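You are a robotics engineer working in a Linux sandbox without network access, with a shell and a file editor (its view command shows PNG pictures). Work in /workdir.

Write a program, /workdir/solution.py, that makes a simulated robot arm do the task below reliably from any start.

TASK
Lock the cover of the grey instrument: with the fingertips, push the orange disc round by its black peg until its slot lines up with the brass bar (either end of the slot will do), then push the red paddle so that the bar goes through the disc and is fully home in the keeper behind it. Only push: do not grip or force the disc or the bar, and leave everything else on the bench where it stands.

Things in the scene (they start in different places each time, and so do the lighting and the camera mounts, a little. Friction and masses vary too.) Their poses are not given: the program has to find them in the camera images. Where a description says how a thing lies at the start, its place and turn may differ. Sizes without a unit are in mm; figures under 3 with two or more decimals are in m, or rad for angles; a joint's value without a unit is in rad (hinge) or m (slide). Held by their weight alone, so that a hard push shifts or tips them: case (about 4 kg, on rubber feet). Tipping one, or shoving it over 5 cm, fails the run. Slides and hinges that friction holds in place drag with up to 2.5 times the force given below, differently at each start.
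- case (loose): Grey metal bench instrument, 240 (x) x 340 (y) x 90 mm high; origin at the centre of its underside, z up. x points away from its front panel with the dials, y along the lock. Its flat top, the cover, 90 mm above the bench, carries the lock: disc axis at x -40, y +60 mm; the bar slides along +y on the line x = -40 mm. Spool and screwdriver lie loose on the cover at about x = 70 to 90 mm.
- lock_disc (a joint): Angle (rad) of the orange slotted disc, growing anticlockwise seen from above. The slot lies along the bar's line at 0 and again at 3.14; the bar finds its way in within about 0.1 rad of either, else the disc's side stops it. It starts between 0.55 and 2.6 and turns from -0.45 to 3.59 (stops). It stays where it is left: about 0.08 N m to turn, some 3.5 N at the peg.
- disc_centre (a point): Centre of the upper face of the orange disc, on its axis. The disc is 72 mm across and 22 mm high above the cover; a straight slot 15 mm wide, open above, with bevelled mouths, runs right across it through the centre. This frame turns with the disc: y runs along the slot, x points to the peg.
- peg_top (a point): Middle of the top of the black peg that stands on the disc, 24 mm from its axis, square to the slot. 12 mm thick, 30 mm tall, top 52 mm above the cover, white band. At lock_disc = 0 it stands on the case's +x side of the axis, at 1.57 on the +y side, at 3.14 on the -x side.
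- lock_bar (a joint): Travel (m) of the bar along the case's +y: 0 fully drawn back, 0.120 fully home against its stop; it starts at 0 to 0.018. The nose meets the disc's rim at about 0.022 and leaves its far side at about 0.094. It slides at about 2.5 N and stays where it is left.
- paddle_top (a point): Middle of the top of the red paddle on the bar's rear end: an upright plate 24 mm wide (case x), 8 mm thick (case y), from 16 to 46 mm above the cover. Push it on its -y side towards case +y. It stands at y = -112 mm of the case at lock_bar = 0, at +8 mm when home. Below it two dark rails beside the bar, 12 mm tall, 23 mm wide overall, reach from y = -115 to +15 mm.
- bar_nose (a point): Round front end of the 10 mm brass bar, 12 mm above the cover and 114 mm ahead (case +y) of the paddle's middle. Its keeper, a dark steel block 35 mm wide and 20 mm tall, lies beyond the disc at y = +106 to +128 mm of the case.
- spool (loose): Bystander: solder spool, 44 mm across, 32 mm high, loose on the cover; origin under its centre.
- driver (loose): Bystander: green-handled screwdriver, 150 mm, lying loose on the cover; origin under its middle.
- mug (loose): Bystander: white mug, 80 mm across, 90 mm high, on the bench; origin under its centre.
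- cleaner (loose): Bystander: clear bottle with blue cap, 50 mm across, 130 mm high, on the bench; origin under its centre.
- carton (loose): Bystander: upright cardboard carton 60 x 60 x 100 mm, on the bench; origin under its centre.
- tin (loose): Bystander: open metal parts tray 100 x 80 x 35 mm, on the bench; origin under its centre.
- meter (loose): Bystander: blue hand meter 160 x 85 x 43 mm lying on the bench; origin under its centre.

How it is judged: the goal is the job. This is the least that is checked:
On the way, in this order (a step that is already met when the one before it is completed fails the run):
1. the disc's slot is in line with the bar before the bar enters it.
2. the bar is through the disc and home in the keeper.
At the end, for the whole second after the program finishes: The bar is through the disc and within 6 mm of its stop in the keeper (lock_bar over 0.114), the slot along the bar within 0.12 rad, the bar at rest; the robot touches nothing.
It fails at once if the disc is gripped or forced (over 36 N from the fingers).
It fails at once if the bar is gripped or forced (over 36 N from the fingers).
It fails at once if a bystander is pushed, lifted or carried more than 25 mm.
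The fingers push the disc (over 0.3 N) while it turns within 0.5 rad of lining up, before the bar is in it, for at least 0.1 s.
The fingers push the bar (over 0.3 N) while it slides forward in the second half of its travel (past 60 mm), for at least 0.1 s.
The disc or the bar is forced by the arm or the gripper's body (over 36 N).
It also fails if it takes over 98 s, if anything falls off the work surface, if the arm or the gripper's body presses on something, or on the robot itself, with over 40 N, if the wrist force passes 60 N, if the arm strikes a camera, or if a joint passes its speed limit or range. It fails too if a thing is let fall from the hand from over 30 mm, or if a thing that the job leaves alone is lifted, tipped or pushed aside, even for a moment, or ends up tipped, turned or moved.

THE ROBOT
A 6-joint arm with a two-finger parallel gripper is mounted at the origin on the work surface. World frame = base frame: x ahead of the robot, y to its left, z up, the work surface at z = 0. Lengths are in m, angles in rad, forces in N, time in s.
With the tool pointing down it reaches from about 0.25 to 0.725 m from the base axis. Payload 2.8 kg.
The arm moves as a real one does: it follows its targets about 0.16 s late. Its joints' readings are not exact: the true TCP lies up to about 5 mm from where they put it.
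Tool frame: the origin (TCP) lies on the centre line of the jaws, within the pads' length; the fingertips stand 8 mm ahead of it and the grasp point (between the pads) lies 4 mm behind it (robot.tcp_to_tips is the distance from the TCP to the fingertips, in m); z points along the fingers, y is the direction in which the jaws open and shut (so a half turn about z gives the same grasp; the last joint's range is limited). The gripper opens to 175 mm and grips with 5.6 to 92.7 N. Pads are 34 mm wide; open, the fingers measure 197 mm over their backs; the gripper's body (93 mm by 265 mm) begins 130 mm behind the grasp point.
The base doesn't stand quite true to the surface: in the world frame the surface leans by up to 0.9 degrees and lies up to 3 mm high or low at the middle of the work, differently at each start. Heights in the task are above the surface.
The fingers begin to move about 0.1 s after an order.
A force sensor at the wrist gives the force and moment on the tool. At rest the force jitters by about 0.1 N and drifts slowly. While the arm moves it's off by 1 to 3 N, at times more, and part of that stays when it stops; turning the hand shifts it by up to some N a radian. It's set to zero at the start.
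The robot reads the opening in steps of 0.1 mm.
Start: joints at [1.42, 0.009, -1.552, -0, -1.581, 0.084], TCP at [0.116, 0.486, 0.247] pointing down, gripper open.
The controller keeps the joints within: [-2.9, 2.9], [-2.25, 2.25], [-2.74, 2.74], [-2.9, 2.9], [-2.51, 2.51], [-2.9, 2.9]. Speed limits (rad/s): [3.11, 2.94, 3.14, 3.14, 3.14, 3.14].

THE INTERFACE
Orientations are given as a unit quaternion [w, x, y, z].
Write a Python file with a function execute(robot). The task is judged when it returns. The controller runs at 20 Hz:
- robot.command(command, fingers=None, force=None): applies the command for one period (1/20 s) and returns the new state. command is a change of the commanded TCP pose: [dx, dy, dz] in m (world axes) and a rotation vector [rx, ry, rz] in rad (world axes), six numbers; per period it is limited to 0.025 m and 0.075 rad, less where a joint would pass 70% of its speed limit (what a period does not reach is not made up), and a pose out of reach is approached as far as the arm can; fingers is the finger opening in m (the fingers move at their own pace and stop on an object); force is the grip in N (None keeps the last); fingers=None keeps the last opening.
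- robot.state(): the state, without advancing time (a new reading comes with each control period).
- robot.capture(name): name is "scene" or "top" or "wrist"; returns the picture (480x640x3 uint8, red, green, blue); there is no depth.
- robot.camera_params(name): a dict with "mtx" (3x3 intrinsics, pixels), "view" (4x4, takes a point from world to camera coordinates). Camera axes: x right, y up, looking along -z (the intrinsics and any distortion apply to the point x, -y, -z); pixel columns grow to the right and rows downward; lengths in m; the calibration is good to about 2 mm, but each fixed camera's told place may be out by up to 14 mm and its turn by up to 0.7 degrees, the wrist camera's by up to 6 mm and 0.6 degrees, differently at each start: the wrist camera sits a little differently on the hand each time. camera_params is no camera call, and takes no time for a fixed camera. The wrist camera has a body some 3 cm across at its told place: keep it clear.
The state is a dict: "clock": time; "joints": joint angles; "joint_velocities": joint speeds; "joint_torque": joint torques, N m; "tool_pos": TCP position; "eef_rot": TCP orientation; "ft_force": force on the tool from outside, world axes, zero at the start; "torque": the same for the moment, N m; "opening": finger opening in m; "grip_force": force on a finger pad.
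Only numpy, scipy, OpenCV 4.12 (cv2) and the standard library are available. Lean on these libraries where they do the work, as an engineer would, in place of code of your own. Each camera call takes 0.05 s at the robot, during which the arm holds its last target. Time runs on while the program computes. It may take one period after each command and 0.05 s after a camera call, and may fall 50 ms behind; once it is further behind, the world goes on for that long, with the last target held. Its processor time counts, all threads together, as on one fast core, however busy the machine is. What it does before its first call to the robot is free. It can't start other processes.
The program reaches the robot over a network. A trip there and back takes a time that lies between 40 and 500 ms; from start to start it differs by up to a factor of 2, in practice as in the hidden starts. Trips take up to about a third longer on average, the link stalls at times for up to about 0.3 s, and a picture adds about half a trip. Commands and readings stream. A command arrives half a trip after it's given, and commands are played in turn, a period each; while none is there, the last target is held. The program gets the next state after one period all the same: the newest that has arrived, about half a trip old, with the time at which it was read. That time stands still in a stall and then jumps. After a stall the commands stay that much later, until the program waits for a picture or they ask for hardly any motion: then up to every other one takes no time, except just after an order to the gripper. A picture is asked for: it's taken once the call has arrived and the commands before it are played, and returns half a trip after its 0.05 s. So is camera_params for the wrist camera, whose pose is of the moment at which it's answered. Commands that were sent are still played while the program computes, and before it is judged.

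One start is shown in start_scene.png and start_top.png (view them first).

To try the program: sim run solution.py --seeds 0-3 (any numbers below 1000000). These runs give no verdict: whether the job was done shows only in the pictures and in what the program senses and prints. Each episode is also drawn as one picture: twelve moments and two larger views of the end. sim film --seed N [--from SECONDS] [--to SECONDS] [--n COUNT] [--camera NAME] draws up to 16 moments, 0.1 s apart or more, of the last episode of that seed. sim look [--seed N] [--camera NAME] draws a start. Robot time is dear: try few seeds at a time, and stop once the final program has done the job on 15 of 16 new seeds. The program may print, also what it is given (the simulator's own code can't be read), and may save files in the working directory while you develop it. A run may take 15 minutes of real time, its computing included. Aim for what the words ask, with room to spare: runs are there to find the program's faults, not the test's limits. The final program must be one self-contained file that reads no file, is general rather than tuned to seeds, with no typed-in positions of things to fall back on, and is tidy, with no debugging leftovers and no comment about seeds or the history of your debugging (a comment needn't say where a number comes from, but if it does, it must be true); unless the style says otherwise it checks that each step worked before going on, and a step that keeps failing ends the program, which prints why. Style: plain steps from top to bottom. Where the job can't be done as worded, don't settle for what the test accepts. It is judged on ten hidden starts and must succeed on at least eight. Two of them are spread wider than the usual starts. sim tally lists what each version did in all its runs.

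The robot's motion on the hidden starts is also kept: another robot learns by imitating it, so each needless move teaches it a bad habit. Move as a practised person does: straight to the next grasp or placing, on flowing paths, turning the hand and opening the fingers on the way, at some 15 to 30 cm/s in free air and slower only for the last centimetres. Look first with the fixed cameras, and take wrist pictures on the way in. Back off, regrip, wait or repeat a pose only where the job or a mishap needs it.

View /workdir/start_scene.png

View /workdir/start_top.png

```bash
cd /workdir; ls -la; sim --help; which python python3; python3 -c "import cv2,scipy,numpy;print(cv2.__version__,scipy.__version__,numpy.__version__)"; nproc
```

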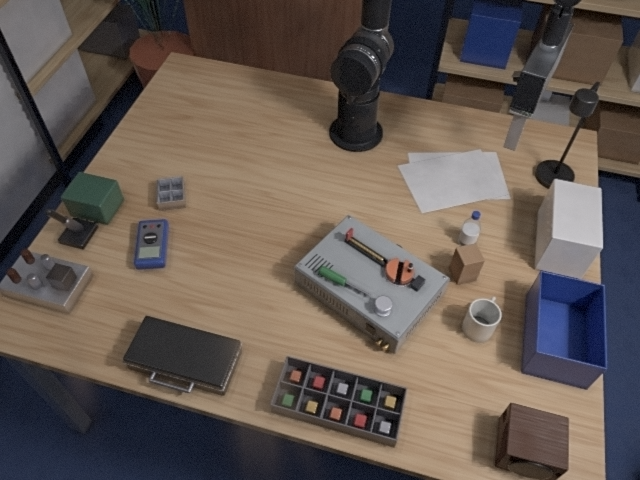

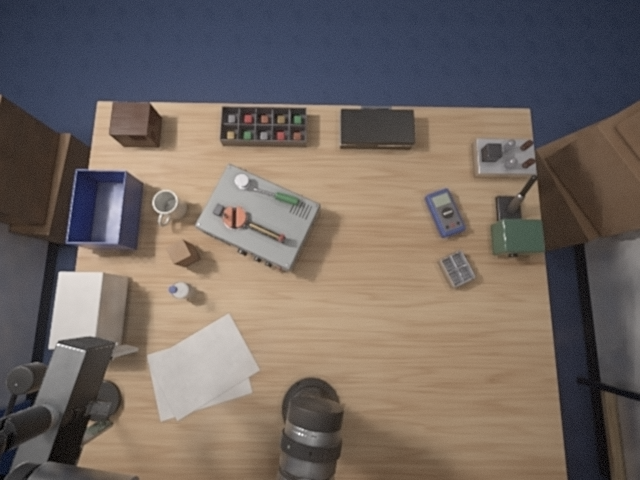

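```text
total 844
drwxr-xr-x  3 agent agent   4096 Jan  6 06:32 .
drwxr-xr-x 23 root  root    4096 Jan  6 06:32 ..
drwxr-xr-x  2 agent agent   4096 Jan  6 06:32 pics
-rw-r--r--  1 agent agent 438481 Jan  1  1970 start_scene.png
-rw-r--r--  1 agent agent 408975 Jan  1  1970 start_top.png
usage: sim [-h] {run,look,film,tally} ...

positional arguments:
  {run,look,film,tally}

options:
  -h, --help            show this help message and exit
/bin/python
/bin/python3
4.12.0 1.16.1 2.3.5
4
```

```bash
cd /workdir; sim run --help; sim look --help; sim film --help; sim tally; sim look --seed 1; sim look --seed 1 --camera wrist; ls pics
```

```text
usage: sim run [-h] [--seeds SEEDS] [--film] program

positional arguments:
  program

options:
  -h, --help     show this help message and exit
  --seeds SEEDS
  --film
usage: sim look [-h] [--seed SEED] [--camera CAMERA]

options:
  -h, --help       show this help message and exit
  --seed SEED
  --camera CAMERA
usage: sim film [-h] [--seed SEED] [--from START] [--to STOP] [--n N]
                [--camera CAMERA]

options:
  -h, --help       show this help message and exit
  --seed SEED
  --from START
  --to STOP
  --n N
  --camera CAMERA
no runs yet
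picture: /workdir/pics/look_1.png
picture: /workdir/pics/look_2.png
look_1.png
look_2.png
```

View /workdir/pics/look_1.png

View /workdir/pics/look_2.png

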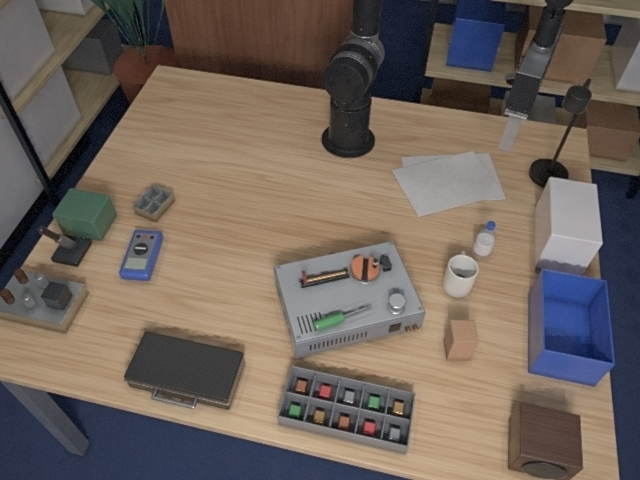

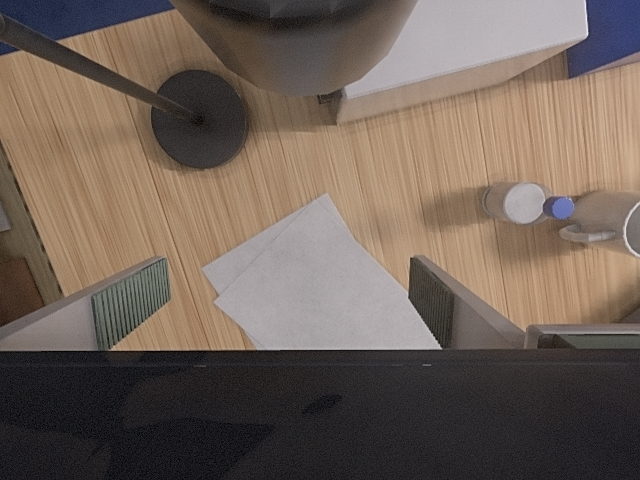

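```bash
cd /workdir; mkdir -p d; cat > probe.py <<'E'
import numpy as np, cv2, pickle, os, time
def execute(robot):
    n=len([f for f in os.listdir('d') if f.startswith('p')])
    out={}
    s=robot.state(); out['s']=s
    for c in ['top','scene','wrist']:
        out[c]=robot.capture(c); out[c+'_p']=robot.camera_params(c)
        print(c, robot.state()['clock'])
    np.set_printoptions(precision=4,suppress=True)
    print(s, robot.tcp_to_tips, [a for a in dir(robot) if a[0]!='_'])
    for c in ['top','scene','wrist']: print(out[c+'_p'])
    pickle.dump(out,open('d/p%d_%d.pkl'%(n,os.getpid()),'wb'))
E
sim run probe.py --seeds 0-1; ls d
```

```text
seed 0: ran (2.88 s)
  peaks (forces smoothed over 0.04 s; joint_speed as a share of its limit): {'wrist_N': 0.05, 'joint_speed': 0.0}
  printed:
    top 0.3
    scene 0.7333
    wrist 1.4583
    {'clock': 0.0, 'joints': array([ 1.4196,  0.0089, -1.5523,  0.0001, -1.5809,  0.0835]), 'joint_velocities': array([ 0.0008, -0.0003, -0.0008, -0.0008, -0.0012, -0.0001]), 'joint_torque': array([  0.0121, -26.298 ,  31.426 ,  -1.5522,   0.0012,   0.0053]), 'tool_pos': array([0.1163, 0.4862, 0.2463]), 'eef_rot': array([ 0.0001,  0.785 ,  0.6194, -0.0002]), 'ft_force': array([0., 0., 0.]), 'torque': array([-0.    , -0.0004,  0.0002]), 'grip_force': 0.0, 'opening': 0.174888} 0.008 ['MotionError', 'camera_params', 'capture', 'command', 'state', 'tcp_to_tips']
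    {'mtx': array([[361.2429,   0.    , 319.2455],
           [  0.    , 361.2429, 239.8528],
           [  0.    ,   0.    ,   1.    ]]), 'view': array([[-0.013 , -0.9999, -0.0072, -0.0197],
           [ 0.9833, -0.0141,  0.1816, -0.5515],
           [-0.1817, -0.0047,  0.9833, -1.1542],
           [ 0.    ,  0.    ,  0.    ,  1.    ]])}
    {'mtx': array([[575.0283,   0.    , 312.2902],
           [  0.    , 575.0283, 237.4353],
           [  0.    ,   0.    ,   1.    ]]), 'view': array([[-0.2546,  0.9668,  0.0205,  0.1328],
           [-0.7585, -0.2128,  0.6159,  0.3207],
           [ 0.5998,  0.1412,  0.7876, -1.9943],
           [ 0.    ,  0.    ,  0.    ,  1.    ]])}
    {'mtx': array([[343.4187,   0.    , 324.6148],
           [  0.    , 343.4187, 243.0841],
           [  0.    ,   0.    ,   1.    ]]), 'view': array([[ 0.9728, -0.2317, -0.0004, -0.0215],
           [ 0.2268,  0.9526, -0.2028, -0.4628],
           [ 0.0474,  0.1972,  0.9792, -0.5872],
           [ 0.    ,  0.    ,  0.    ,  1.    ]])}
seed 1: ran (2.77 s)
  peaks (forces smoothed over 0.04 s; joint_speed as a share of its limit): {'wrist_N': 0.03, 'joint_speed': 0.0}
  printed:
    top 0.3
    scene 0.7083
    wrist 1.35
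    {'clock': 0.0, 'joints': array([ 1.4196,  0.0089, -1.5523,  0.0001, -1.5809,  0.0836]), 'joint_velocities': array([-0.0003,  0.0004, -0.0007, -0.0004,  0.002 ,  0.0012]), 'joint_torque': array([ -0.3269, -25.8857,  31.4859,  -1.2684,   0.0653,   0.0122]), 'tool_pos': array([0.1163, 0.4862, 0.2462]), 'eef_rot': array([ 0.0002,  0.7851,  0.6194, -0.0002]), 'ft_force': array([0., 0., 0.]), 'torque': array([0.0047, 0.0031, 0.0018]), 'grip_force': 0.0, 'opening': 0.174888} 0.008 ['MotionError', 'camera_params', 'capture', 'command', 'state', 'tcp_to_tips']
    {'mtx': array([[361.2429,   0.    , 319.2455],
           [  0.    , 361.2429, 239.8528],
           [  0.    ,   0.    ,   1.    ]]), 'view': array([[-0.0197, -0.9998, -0.0088,  0.0092],
           [ 0.9837, -0.0209,  0.1785, -0.5381],
           [-0.1786, -0.0051,  0.9839, -1.1724],
           [ 0.    ,  0.    ,  0.    ,  1.    ]])}
    {'mtx': array([[575.0283,   0.    , 312.2902],
           [  0.    , 575.0283, 237.4353],
           [  0.    ,   0.    ,   1.    ]]), 'view': array([[-0.2307,  0.973 ,  0.0117,  0.1208],
           [-0.7542, -0.1864,  0.6297,  0.3446],
           [ 0.6148,  0.1365,  0.7768, -1.9646],
           [ 0.    ,  0.    ,  0.    ,  1.    ]])}
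    {'mtx': array([[343.4187,   0.    , 324.6148],
           [  0.    , 343.4187, 243.0841],
           [  0.    ,   0.    ,   1.    ]]), 'view': array([[ 0.9728, -0.2317, -0.0004, -0.0215],
           [ 0.2268,  0.9526, -0.2028, -0.4628],
           [ 0.0474,  0.1972,  0.9792, -0.5872],
           [ 0.    ,  0.    ,  0.    ,  1.    ]])}
2 run
p0_1010.pkl
p0_1011.pkl
```

```bash
cd /workdir; for s in 2 3 4 5 6 7; do sim look --seed $s --camera top; done; cat > v.py <<'E'
import pickle,glob,cv2,numpy as np
from scipy.spatial.transform import Rotation as R
np.set_printoptions(precision=4,suppress=True)
o=pickle.load(open('d/p0_1010.pkl','rb'))
s=o['s'];q=s['eef_rot'];Rt=R.from_quat(q[[1,2,3,0]]).as_matrix();print(Rt)
T=np.eye(4);T[:3,:3]=Rt;T[:3,3]=s['tool_pos']
for c in ['top','scene','wrist']: print(np.linalg.inv(o[c+'_p']['view']))
print(np.linalg.inv(T)@np.linalg.inv(o['wrist_p']['view']))
a=cv2.resize(o['top'][150:290,180:340,::-1],None,fx=5,fy=5,interpolation=cv2.INTER_CUBIC)
b=cv2.resize(o['scene'][200:375,280:480,::-1],None,fx=4,fy=4,interpolation=cv2.INTER_CUBIC)
cv2.imwrite('z.png',np.hstack([a,b]))
E
python v.py; ls pics; python -c "
import cv2,numpy as np
im=[cv2.imread(f'pics/look_{i}.png') for i in range(3,9)]
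cv2.imwrite('z2.png',np.vstack([np.hstack(im[:3]),np.hstack(im[3:])]))"
```

View /workdir/z.png

View /workdir/z2.png

```text
picture: /workdir/pics/look_3.png
picture: /workdir/pics/look_4.png
picture: /workdir/pics/look_5.png
picture: /workdir/pics/look_6.png
picture: /workdir/pics/look_7.png
picture: /workdir/pics/look_8.png
[[ 0.2326  0.9726 -0.0002]
 [ 0.9726 -0.2326 -0.0006]
 [-0.0006 -0.     -1.    ]]
[[-0.0197  0.9837 -0.1786  0.3201]
 [-0.9998 -0.0209 -0.0051 -0.008 ]
 [-0.0088  0.1785  0.9839  1.2497]
 [ 0.      0.      0.      1.    ]]
[[-0.2307 -0.7542  0.6148  1.4956]
 [ 0.973  -0.1864  0.1365  0.2149]
 [ 0.0117  0.6297  0.7768  1.3077]
 [ 0.      0.      0.      1.    ]]
[[ 0.9728  0.2268  0.0474  0.1537]
 [-0.2317  0.9526  0.1972  0.5517]
 [-0.0004 -0.2028  0.9792  0.4811]
 [ 0.      0.      0.      1.    ]]
[[ 0.001   0.9793  0.2022  0.0722]
 [ 1.     -0.0011  0.0002  0.0212]
 [ 0.0004  0.2022 -0.9793 -0.2349]
 [ 0.      0.      0.      1.    ]]
look_1.png
look_2.png
look_3.png
look_4.png
look_5.png
look_6.png
look_7.png
look_8.png
```

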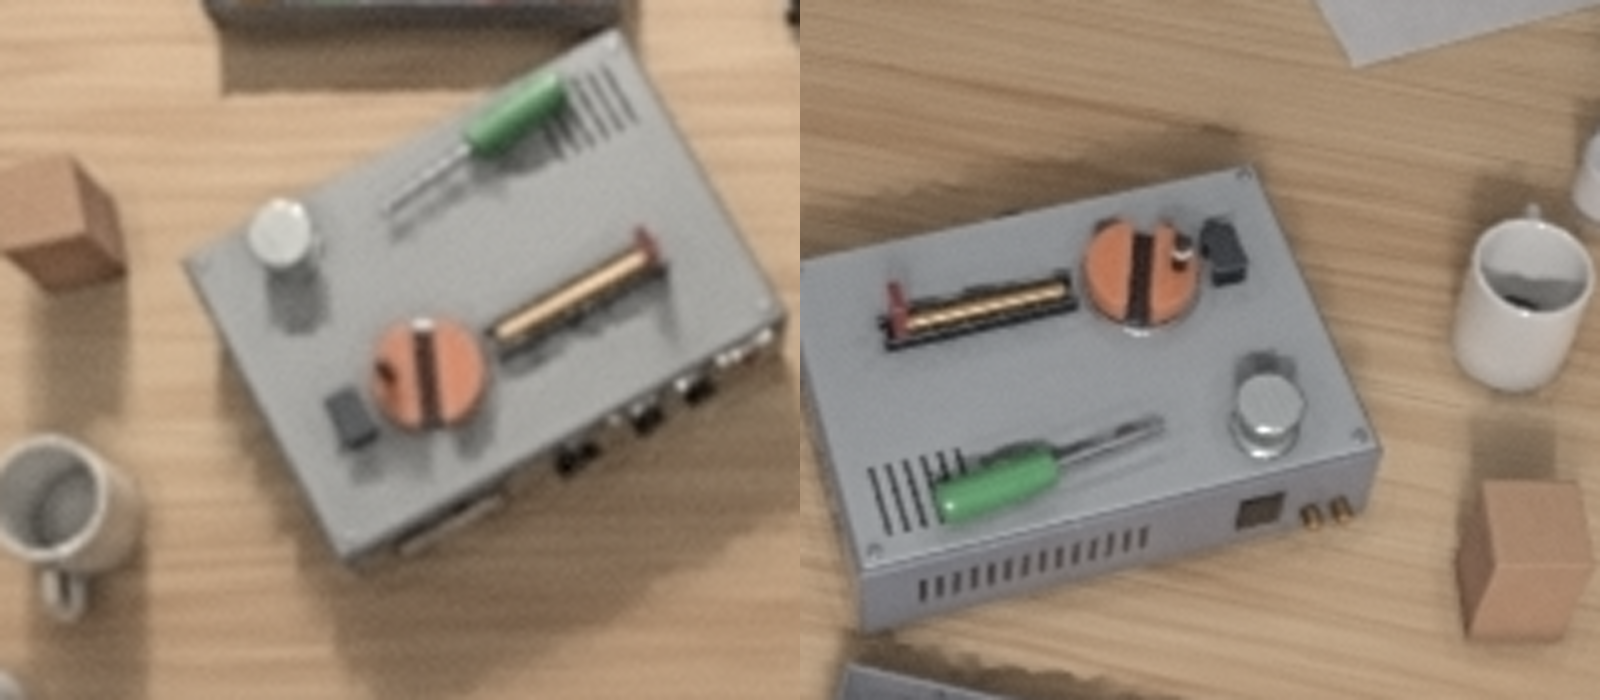

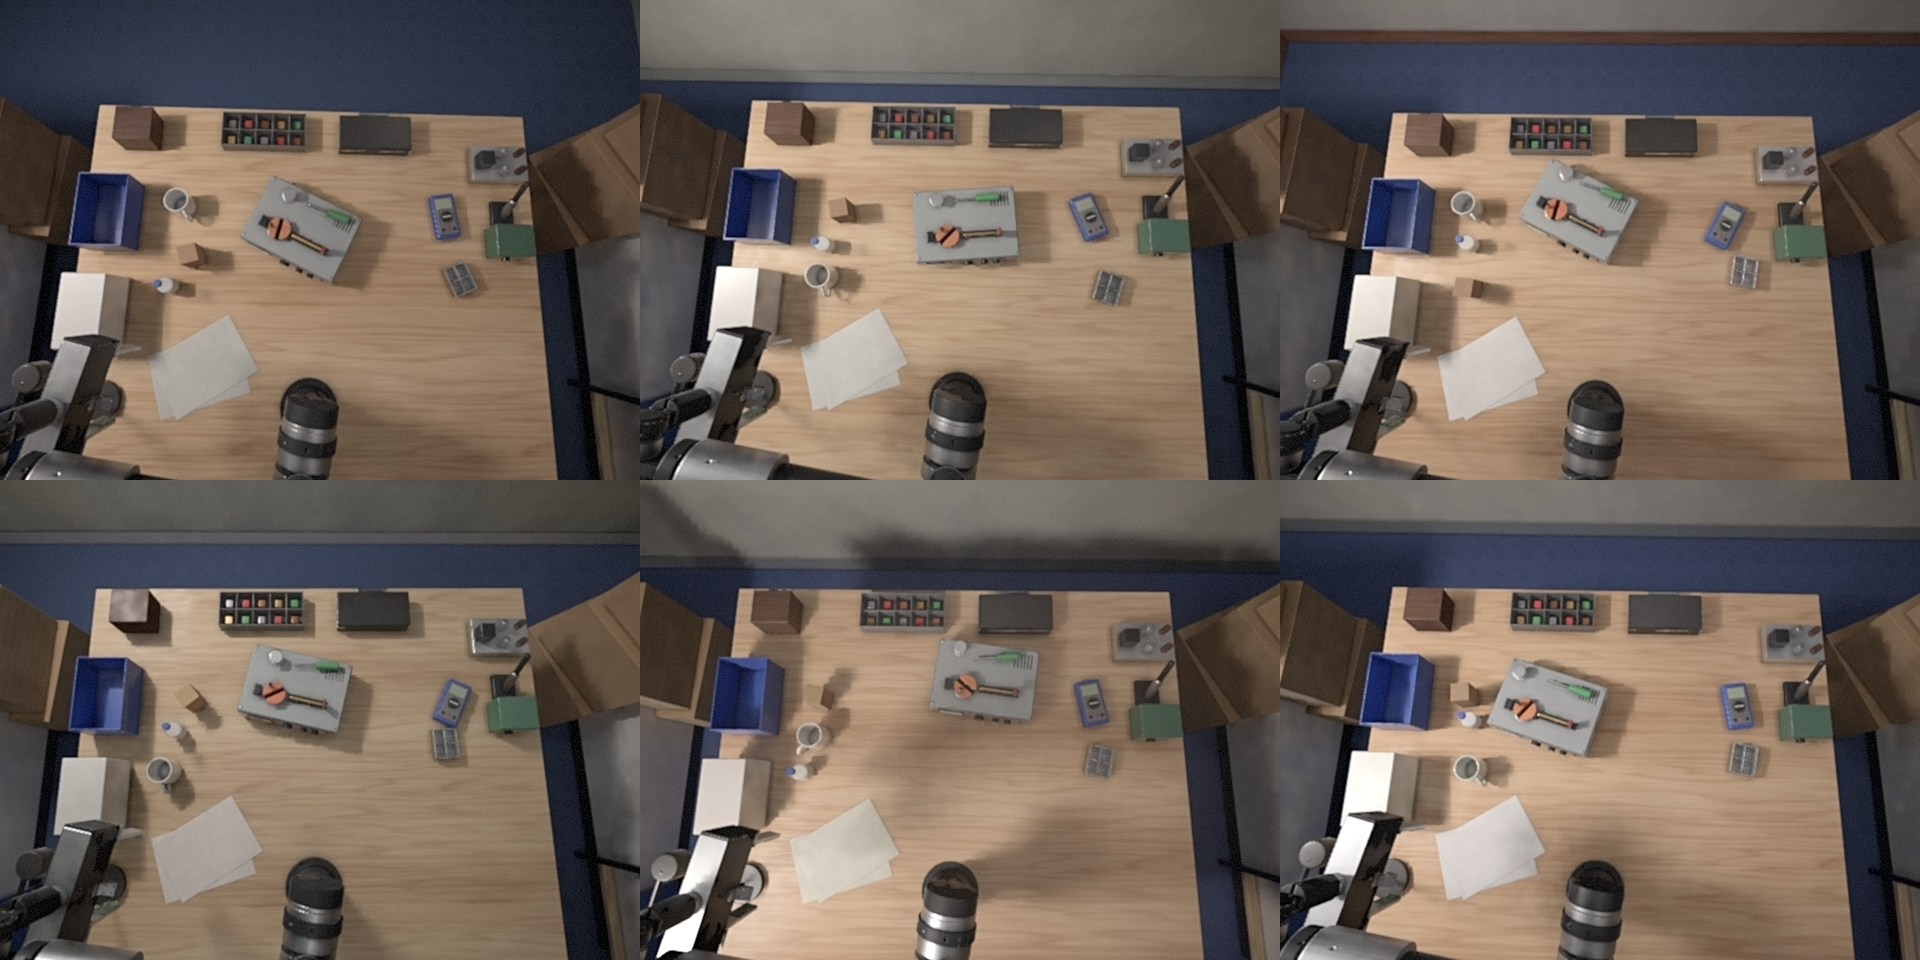

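```bash
cd /workdir; for s in 8 9 10 11 12 13 14 15 16 17; do sim look --seed $s --camera top >/dev/null; done; ls pics; cat > coarse.py <<'E'
import numpy as np, cv2
COVER=0.090; DISC_R=0.036; DISC_H=0.022
def rot(a):
    c,s=np.cos(a),np.sin(a); return np.array([[c,-s],[s,c]])
class View:
    def __init__(s,img,mtx,view):
        s.img=img.astype(np.float32); s.P=mtx@np.diag([1.,-1,-1])@view[:3]
    def pixels(s,xy,z):
        p=xy@s.P[:,:2].T+np.multiply.outer(z,s.P[:,2])+s.P[:,3]
        return p[...,:2]/p[...,2:]
    def colours(s,xy,z):
        uv=s.pixels(xy,z).astype(np.float32)
        uv2=uv.reshape(-1,uv.shape[-2],2)
        return cv2.remap(s.img,uv2,None,cv2.INTER_LINEAR).reshape(uv.shape[:-1]+(3,))
def grid(xs,ys): return np.stack(np.meshgrid(xs,ys,indexing='ij'),-1)
def orange(c):
    r,g,b=np.moveaxis(c,-1,0); return np.clip(((r-g)/(r+10)-0.22)/0.1,0,1)
def grey(c):
    r,g,b=np.moveaxis(c,-1,0); return np.clip((0.25-np.abs(r-b)/(np.maximum(r,b)+10))/0.1,0,1)
def coarse(v):
    st=0.003
    g=grid(np.arange(0.15,0.85,st),np.arange(-0.55,0.55,st))
    c=v.colours(g,COVER+DISC_H)
    k=np.linalg.norm(grid(*[np.arange(-22,23)*st]*2),axis=-1)
    ins=(k<DISC_R).astype(np.float32); ring=((k>DISC_R+0.008)&(k<0.066)).astype(np.float32)
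    sc=cv2.filter2D(orange(c),-1,ins/ins.sum())*cv2.filter2D(grey(c),-1,ring/ring.sum())
    i=np.unravel_index(sc.argmax(),sc.shape); ctr=g[i]
    sc2=sc.copy(); sc2[np.linalg.norm(g-ctr,axis=-1)>0.07]*=-1
    near=np.linalg.norm(g-ctr,axis=-1)<DISC_R+0.008
    yaws=np.arange(-np.pi,np.pi,0.02)
    cov=grid(np.linspace(-0.07,0.15,12),np.linspace(-0.22,0.10,17)).reshape(-1,2)
    bar=grid(np.linspace(-0.008,0.008,5),np.linspace(-0.15,-0.05,11)).reshape(-1,2)
    Rs=np.array([rot(a).T for a in yaws])
    s1=grey(v.colours(ctr+cov@Rs,COVER)).mean(1); s2=1-grey(v.colours(ctr+bar@Rs,COVER+0.014)).mean(1)
    yaw=yaws[(s1+s2).argmax()]
    an=np.arange(0,np.pi,0.02); slot=grid(np.linspace(-0.005,0.005,3),np.linspace(-0.028,0.028,15)).reshape(-1,2)
    Rs=np.array([rot(a+yaw).T for a in an])
    th=an[v.colours(ctr+slot@Rs,COVER+DISC_H)[...,0].mean(1).argmin()]
    return ctr,yaw,th,(sc.max(),-sc2.min(),s1[(s1+s2).argmax()],s2[(s1+s2).argmax()])
if __name__=='__main__':
    import pickle
    o=pickle.load(open('d/p0_1010.pkl','rb')); p=o['top_p']; T=[]
    for i in range(3,19):
        im=cv2.imread(f'pics/look_{i}.png')[...,::-1]; v=View(im,p['mtx'],p['view'])
        ctr,yaw,th,q=coarse(v); print(i-1,ctr.round(3),round(yaw,2),round(th,2),np.round(q,2))
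        g=grid(np.arange(0.18,-0.1,-0.001),np.arange(0.14,-0.26,-0.001))
        t=v.colours(ctr+g@rot(yaw).T,0.105).astype(np.uint8)[...,::-1].copy()
        cv2.line(t,(0,180),(400,180),(0,255,0),1); d=np.array([np.cos(th),-np.sin(th)])*50
        cv2.line(t,tuple((np.array([140,180])+d).astype(int)),tuple((np.array([140,180])-d).astype(int)),(255,0,0),1)
        T.append(t)
    cv2.imwrite('z.png',np.vstack([np.hstack(T[i:i+4]) for i in range(0,16,4)]))
E
python coarse.py
```

View /workdir/z.png

```text
look_1.png
look_10.png
look_11.png
look_12.png
look_13.png
look_14.png
look_15.png
look_16.png
look_17.png
look_18.png
look_2.png
look_3.png
look_4.png
look_5.png
look_6.png
look_7.png
look_8.png
look_9.png
2 [0.567 0.125] -0.5 1.8 [0.59 0.05 0.89 1.  ]
3 [0.54  0.035] 0.08 0.7 [0.63 0.02 0.9  0.86]
4 [0.633 0.137] -0.5 1.78 [0.71 0.07 0.9  0.95]
5 [0.618 0.143] -0.24 0.68 [0.73 0.02 0.9  0.95]
6 [ 0.642 -0.022] -0.18 2.58 [0.42 0.01 0.9  0.92]
7 [0.567 0.236] -0.34 1.18 [0.57 0.05 0.9  0.98]
8 [0.561 0.299] 0.28 2.3 [0.52 0.03 0.9  0.99]
9 [ 0.597 -0.085] 0.34 2.0 [0.68 0.07 0.9  1.  ]
10 [ 0.672 -0.013] -0.44 1.62 [0.63 0.01 0.9  0.94]
11 [0.519 0.167] -0.52 0.86 [0.69 0.04 0.9  0.98]
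12 [0.489 0.116] -0.38 1.26 [0.54 0.02 0.9  0.88]
13 [0.615 0.149] -0.26 0.7 [0.41 0.   0.91 0.89]
14 [0.54  0.056] 0.38 1.8 [0.63 0.02 0.9  0.98]
15 [0.579 0.122] -0.5 1.7 [0.42 0.   0.91 0.82]
16 [ 0.561 -0.067] -0.16 1.8 [0.67 0.08 0.9  0.91]
17 [0.492 0.086] 0.12 1.68 [0.59 0.   0.9  0.76]
```

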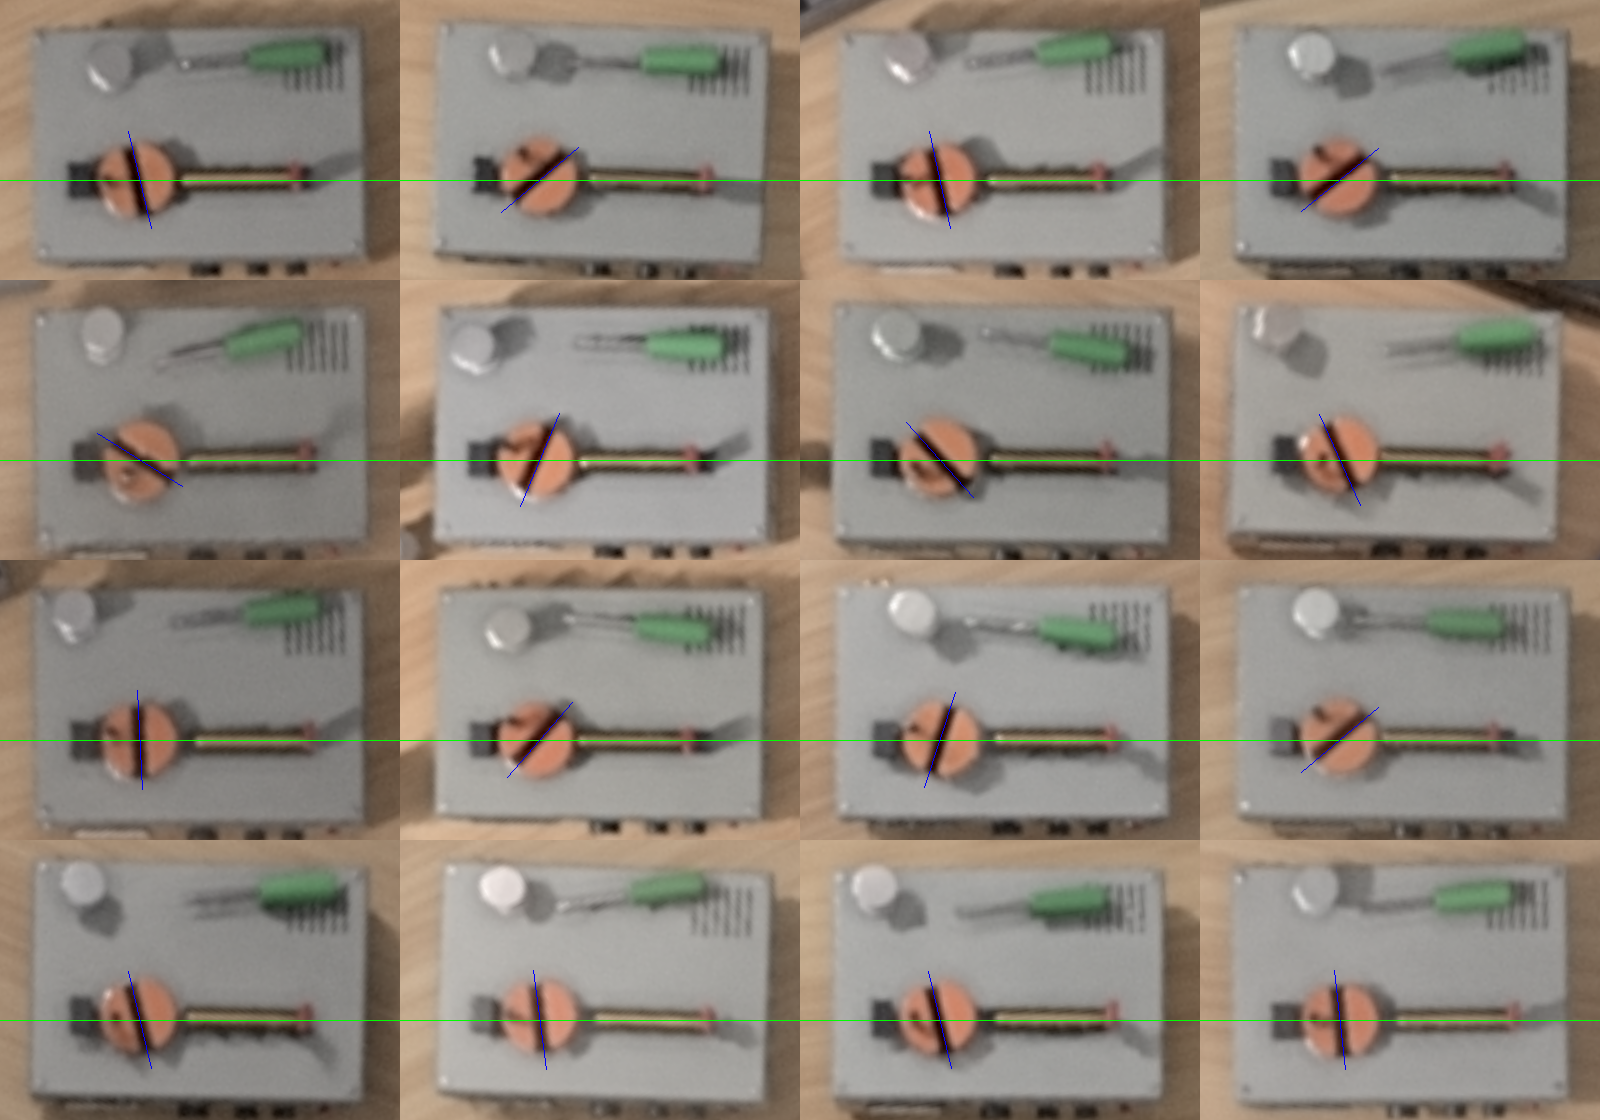

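```bash
cd /workdir; cat coarse.py | sed '/^if __name__/,$d' > probe2.py; cat >> probe2.py <<'E'
import pickle,os
from scipy.spatial.transform import Rotation as R
def execute(robot):
    s=robot.state(); q=s['eef_rot']; Rt=R.from_quat(q[[1,2,3,0]]).as_matrix()
    cur=np.r_[s['tool_pos'],np.arctan2(Rt[1,0],Rt[0,0])]
    log=[];pics=[]
    p=robot.camera_params('top'); im=robot.capture('top'); wp=robot.camera_params('wrist')
    ctr,yaw,th,_=coarse(View(im,p['mtx'],p['view'])); print(ctr,yaw,th)
    def go(t,T):
        nonlocal cur
        a=cur.copy(); n=int(T*20)
        for i in range(1,n+1):
            u=i/n; u=u**3*(10-15*u+6*u*u); x=a+(t-a)*u; d=x-cur; cur=x
            log.append((cur,robot.command([*d[:3],0,0,d[3]],fingers=0.0,force=20)))
    def pic():
        for i in range(3): log.append((cur,robot.command([0]*6)))
        s0=robot.state(); im=robot.capture('wrist'); s1=robot.state(); w=robot.camera_params('wrist')
        pics.append((im,s1,w)); print(s0['clock'],s1['clock'],(s0['tool_pos']-cur[:3]).round(4),(s1['tool_pos']-cur[:3]).round(4),s1['opening'],s1['ft_force'].round(1),s1['joints'].round(2))
    sg=1 if th>np.pi/2 else -1; rel=th-np.pi if sg>0 else th
    def at(t,back): return ctr+rot(yaw+t)@np.array([0.024,-sg*back])
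    go(np.r_[at(th,0.03),0.21,yaw+rel],3); pic()
    go(np.r_[at(th,0.03),0.17,yaw+rel],0.8); pic()
    go(np.r_[at(np.pi if sg>0 else 0,0.017),0.165,yaw],1.5); pic()
    go(np.r_[ctr+rot(yaw)@[0,-0.07],0.165,yaw],1.0); pic()
    pickle.dump(dict(pics=pics,log=log,wp=wp,s=s,c=(ctr,yaw,th)),open('d/q%d.pkl'%(th*100),'wb'))
E
sim run probe2.py --seeds 2-3; ls d; python -c "
import pickle,glob,cv2,numpy as np
r=[np.hstack([p[0][...,::-1] for p in pickle.load(open(f,'rb'))['pics']]) for f in sorted(glob.glob('d/q*'))]
a=np.vstack(r); cv2.imwrite('z.png',np.vstack([a[:,:1280],a[:,1280:]]))"
```

View /workdir/z.png

```text
seed 2: ran (11.77 s, 0.06 s of it while the program computed)
  peaks (forces smoothed over 0.04 s; joint_speed as a share of its limit): {'wrist_N': 1.19, 'joint_speed': 0.46}
  printed:
    [0.582 0.107] -0.46159265358979074 1.78
    3.7667 4.2167 [-0.0035  0.0024  0.0013] [-0.      0.0006  0.0008] 0.000504 [-2.4  0.8  0. ] [ 0.26  0.39 -1.19  0.   -1.56  1.75]
    5.4417 5.875 [-0.0003  0.0002  0.0084] [0.0002 0.0004 0.0008] 0.000504 [-2.5  0.6  0.2] [ 0.26  0.39 -1.27  0.   -1.48  1.75]
    7.7833 8.225 [ 0.0025 -0.0027 -0.0011] [ 0.0002 -0.0002  0.0001] 0.000504 [-1.8 -0.8  0.1] [ 0.3   0.26 -1.44  0.   -1.44  0.48]
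    9.625 10.075 [0.0025 0.0109 0.001 ] [0.0002 0.0006 0.0005] 0.000504 [-1.7 -0.7 -0.1] [ 0.16  0.17 -1.54 -0.   -1.43  0.33]
seed 3: ran (11.35 s, 0.05 s of it while the program computed)
  peaks (forces smoothed over 0.04 s; joint_speed as a share of its limit): {'wrist_N': 1.05, 'joint_speed': 0.28}
  printed:
    [0.528 0.032] 0.09840734641020976 0.74
    3.7 4.1 [-0.0024  0.0026  0.0008] [-0.0001  0.0007  0.0008] 0.000504 [ 0.1 -0.3 -0.1] [ 0.21  0.09 -1.54  0.   -1.51 -0.63]
    5.2667 5.6583 [-0.0001  0.0003  0.0064] [0.0002 0.0004 0.0008] 0.000504 [ 0.3 -0.5 -0.2] [ 0.21  0.1  -1.61  0.   -1.43 -0.63]
    7.5167 7.9417 [-0.0024  0.0007 -0.0008] [-0.      0.0004  0.0005] 0.000504 [ 0.1 -1.3 -0.2] [ 0.17  0.17 -1.54  0.   -1.43  0.07]
    9.3083 9.7167 [0.0018 0.0086 0.0008] [0.0002 0.0006 0.0006] 0.000504 [ 0.2 -1.3 -0.1] [ 0.01  0.13 -1.59 -0.   -1.42 -0.09]
seed 2 drawn, picture: /workdir/pics/film_4_2.png
seed 3 drawn, picture: /workdir/pics/film_4_3.png
2 run
p0_1010.pkl
p0_1011.pkl
q178.pkl
q74.pkl
```

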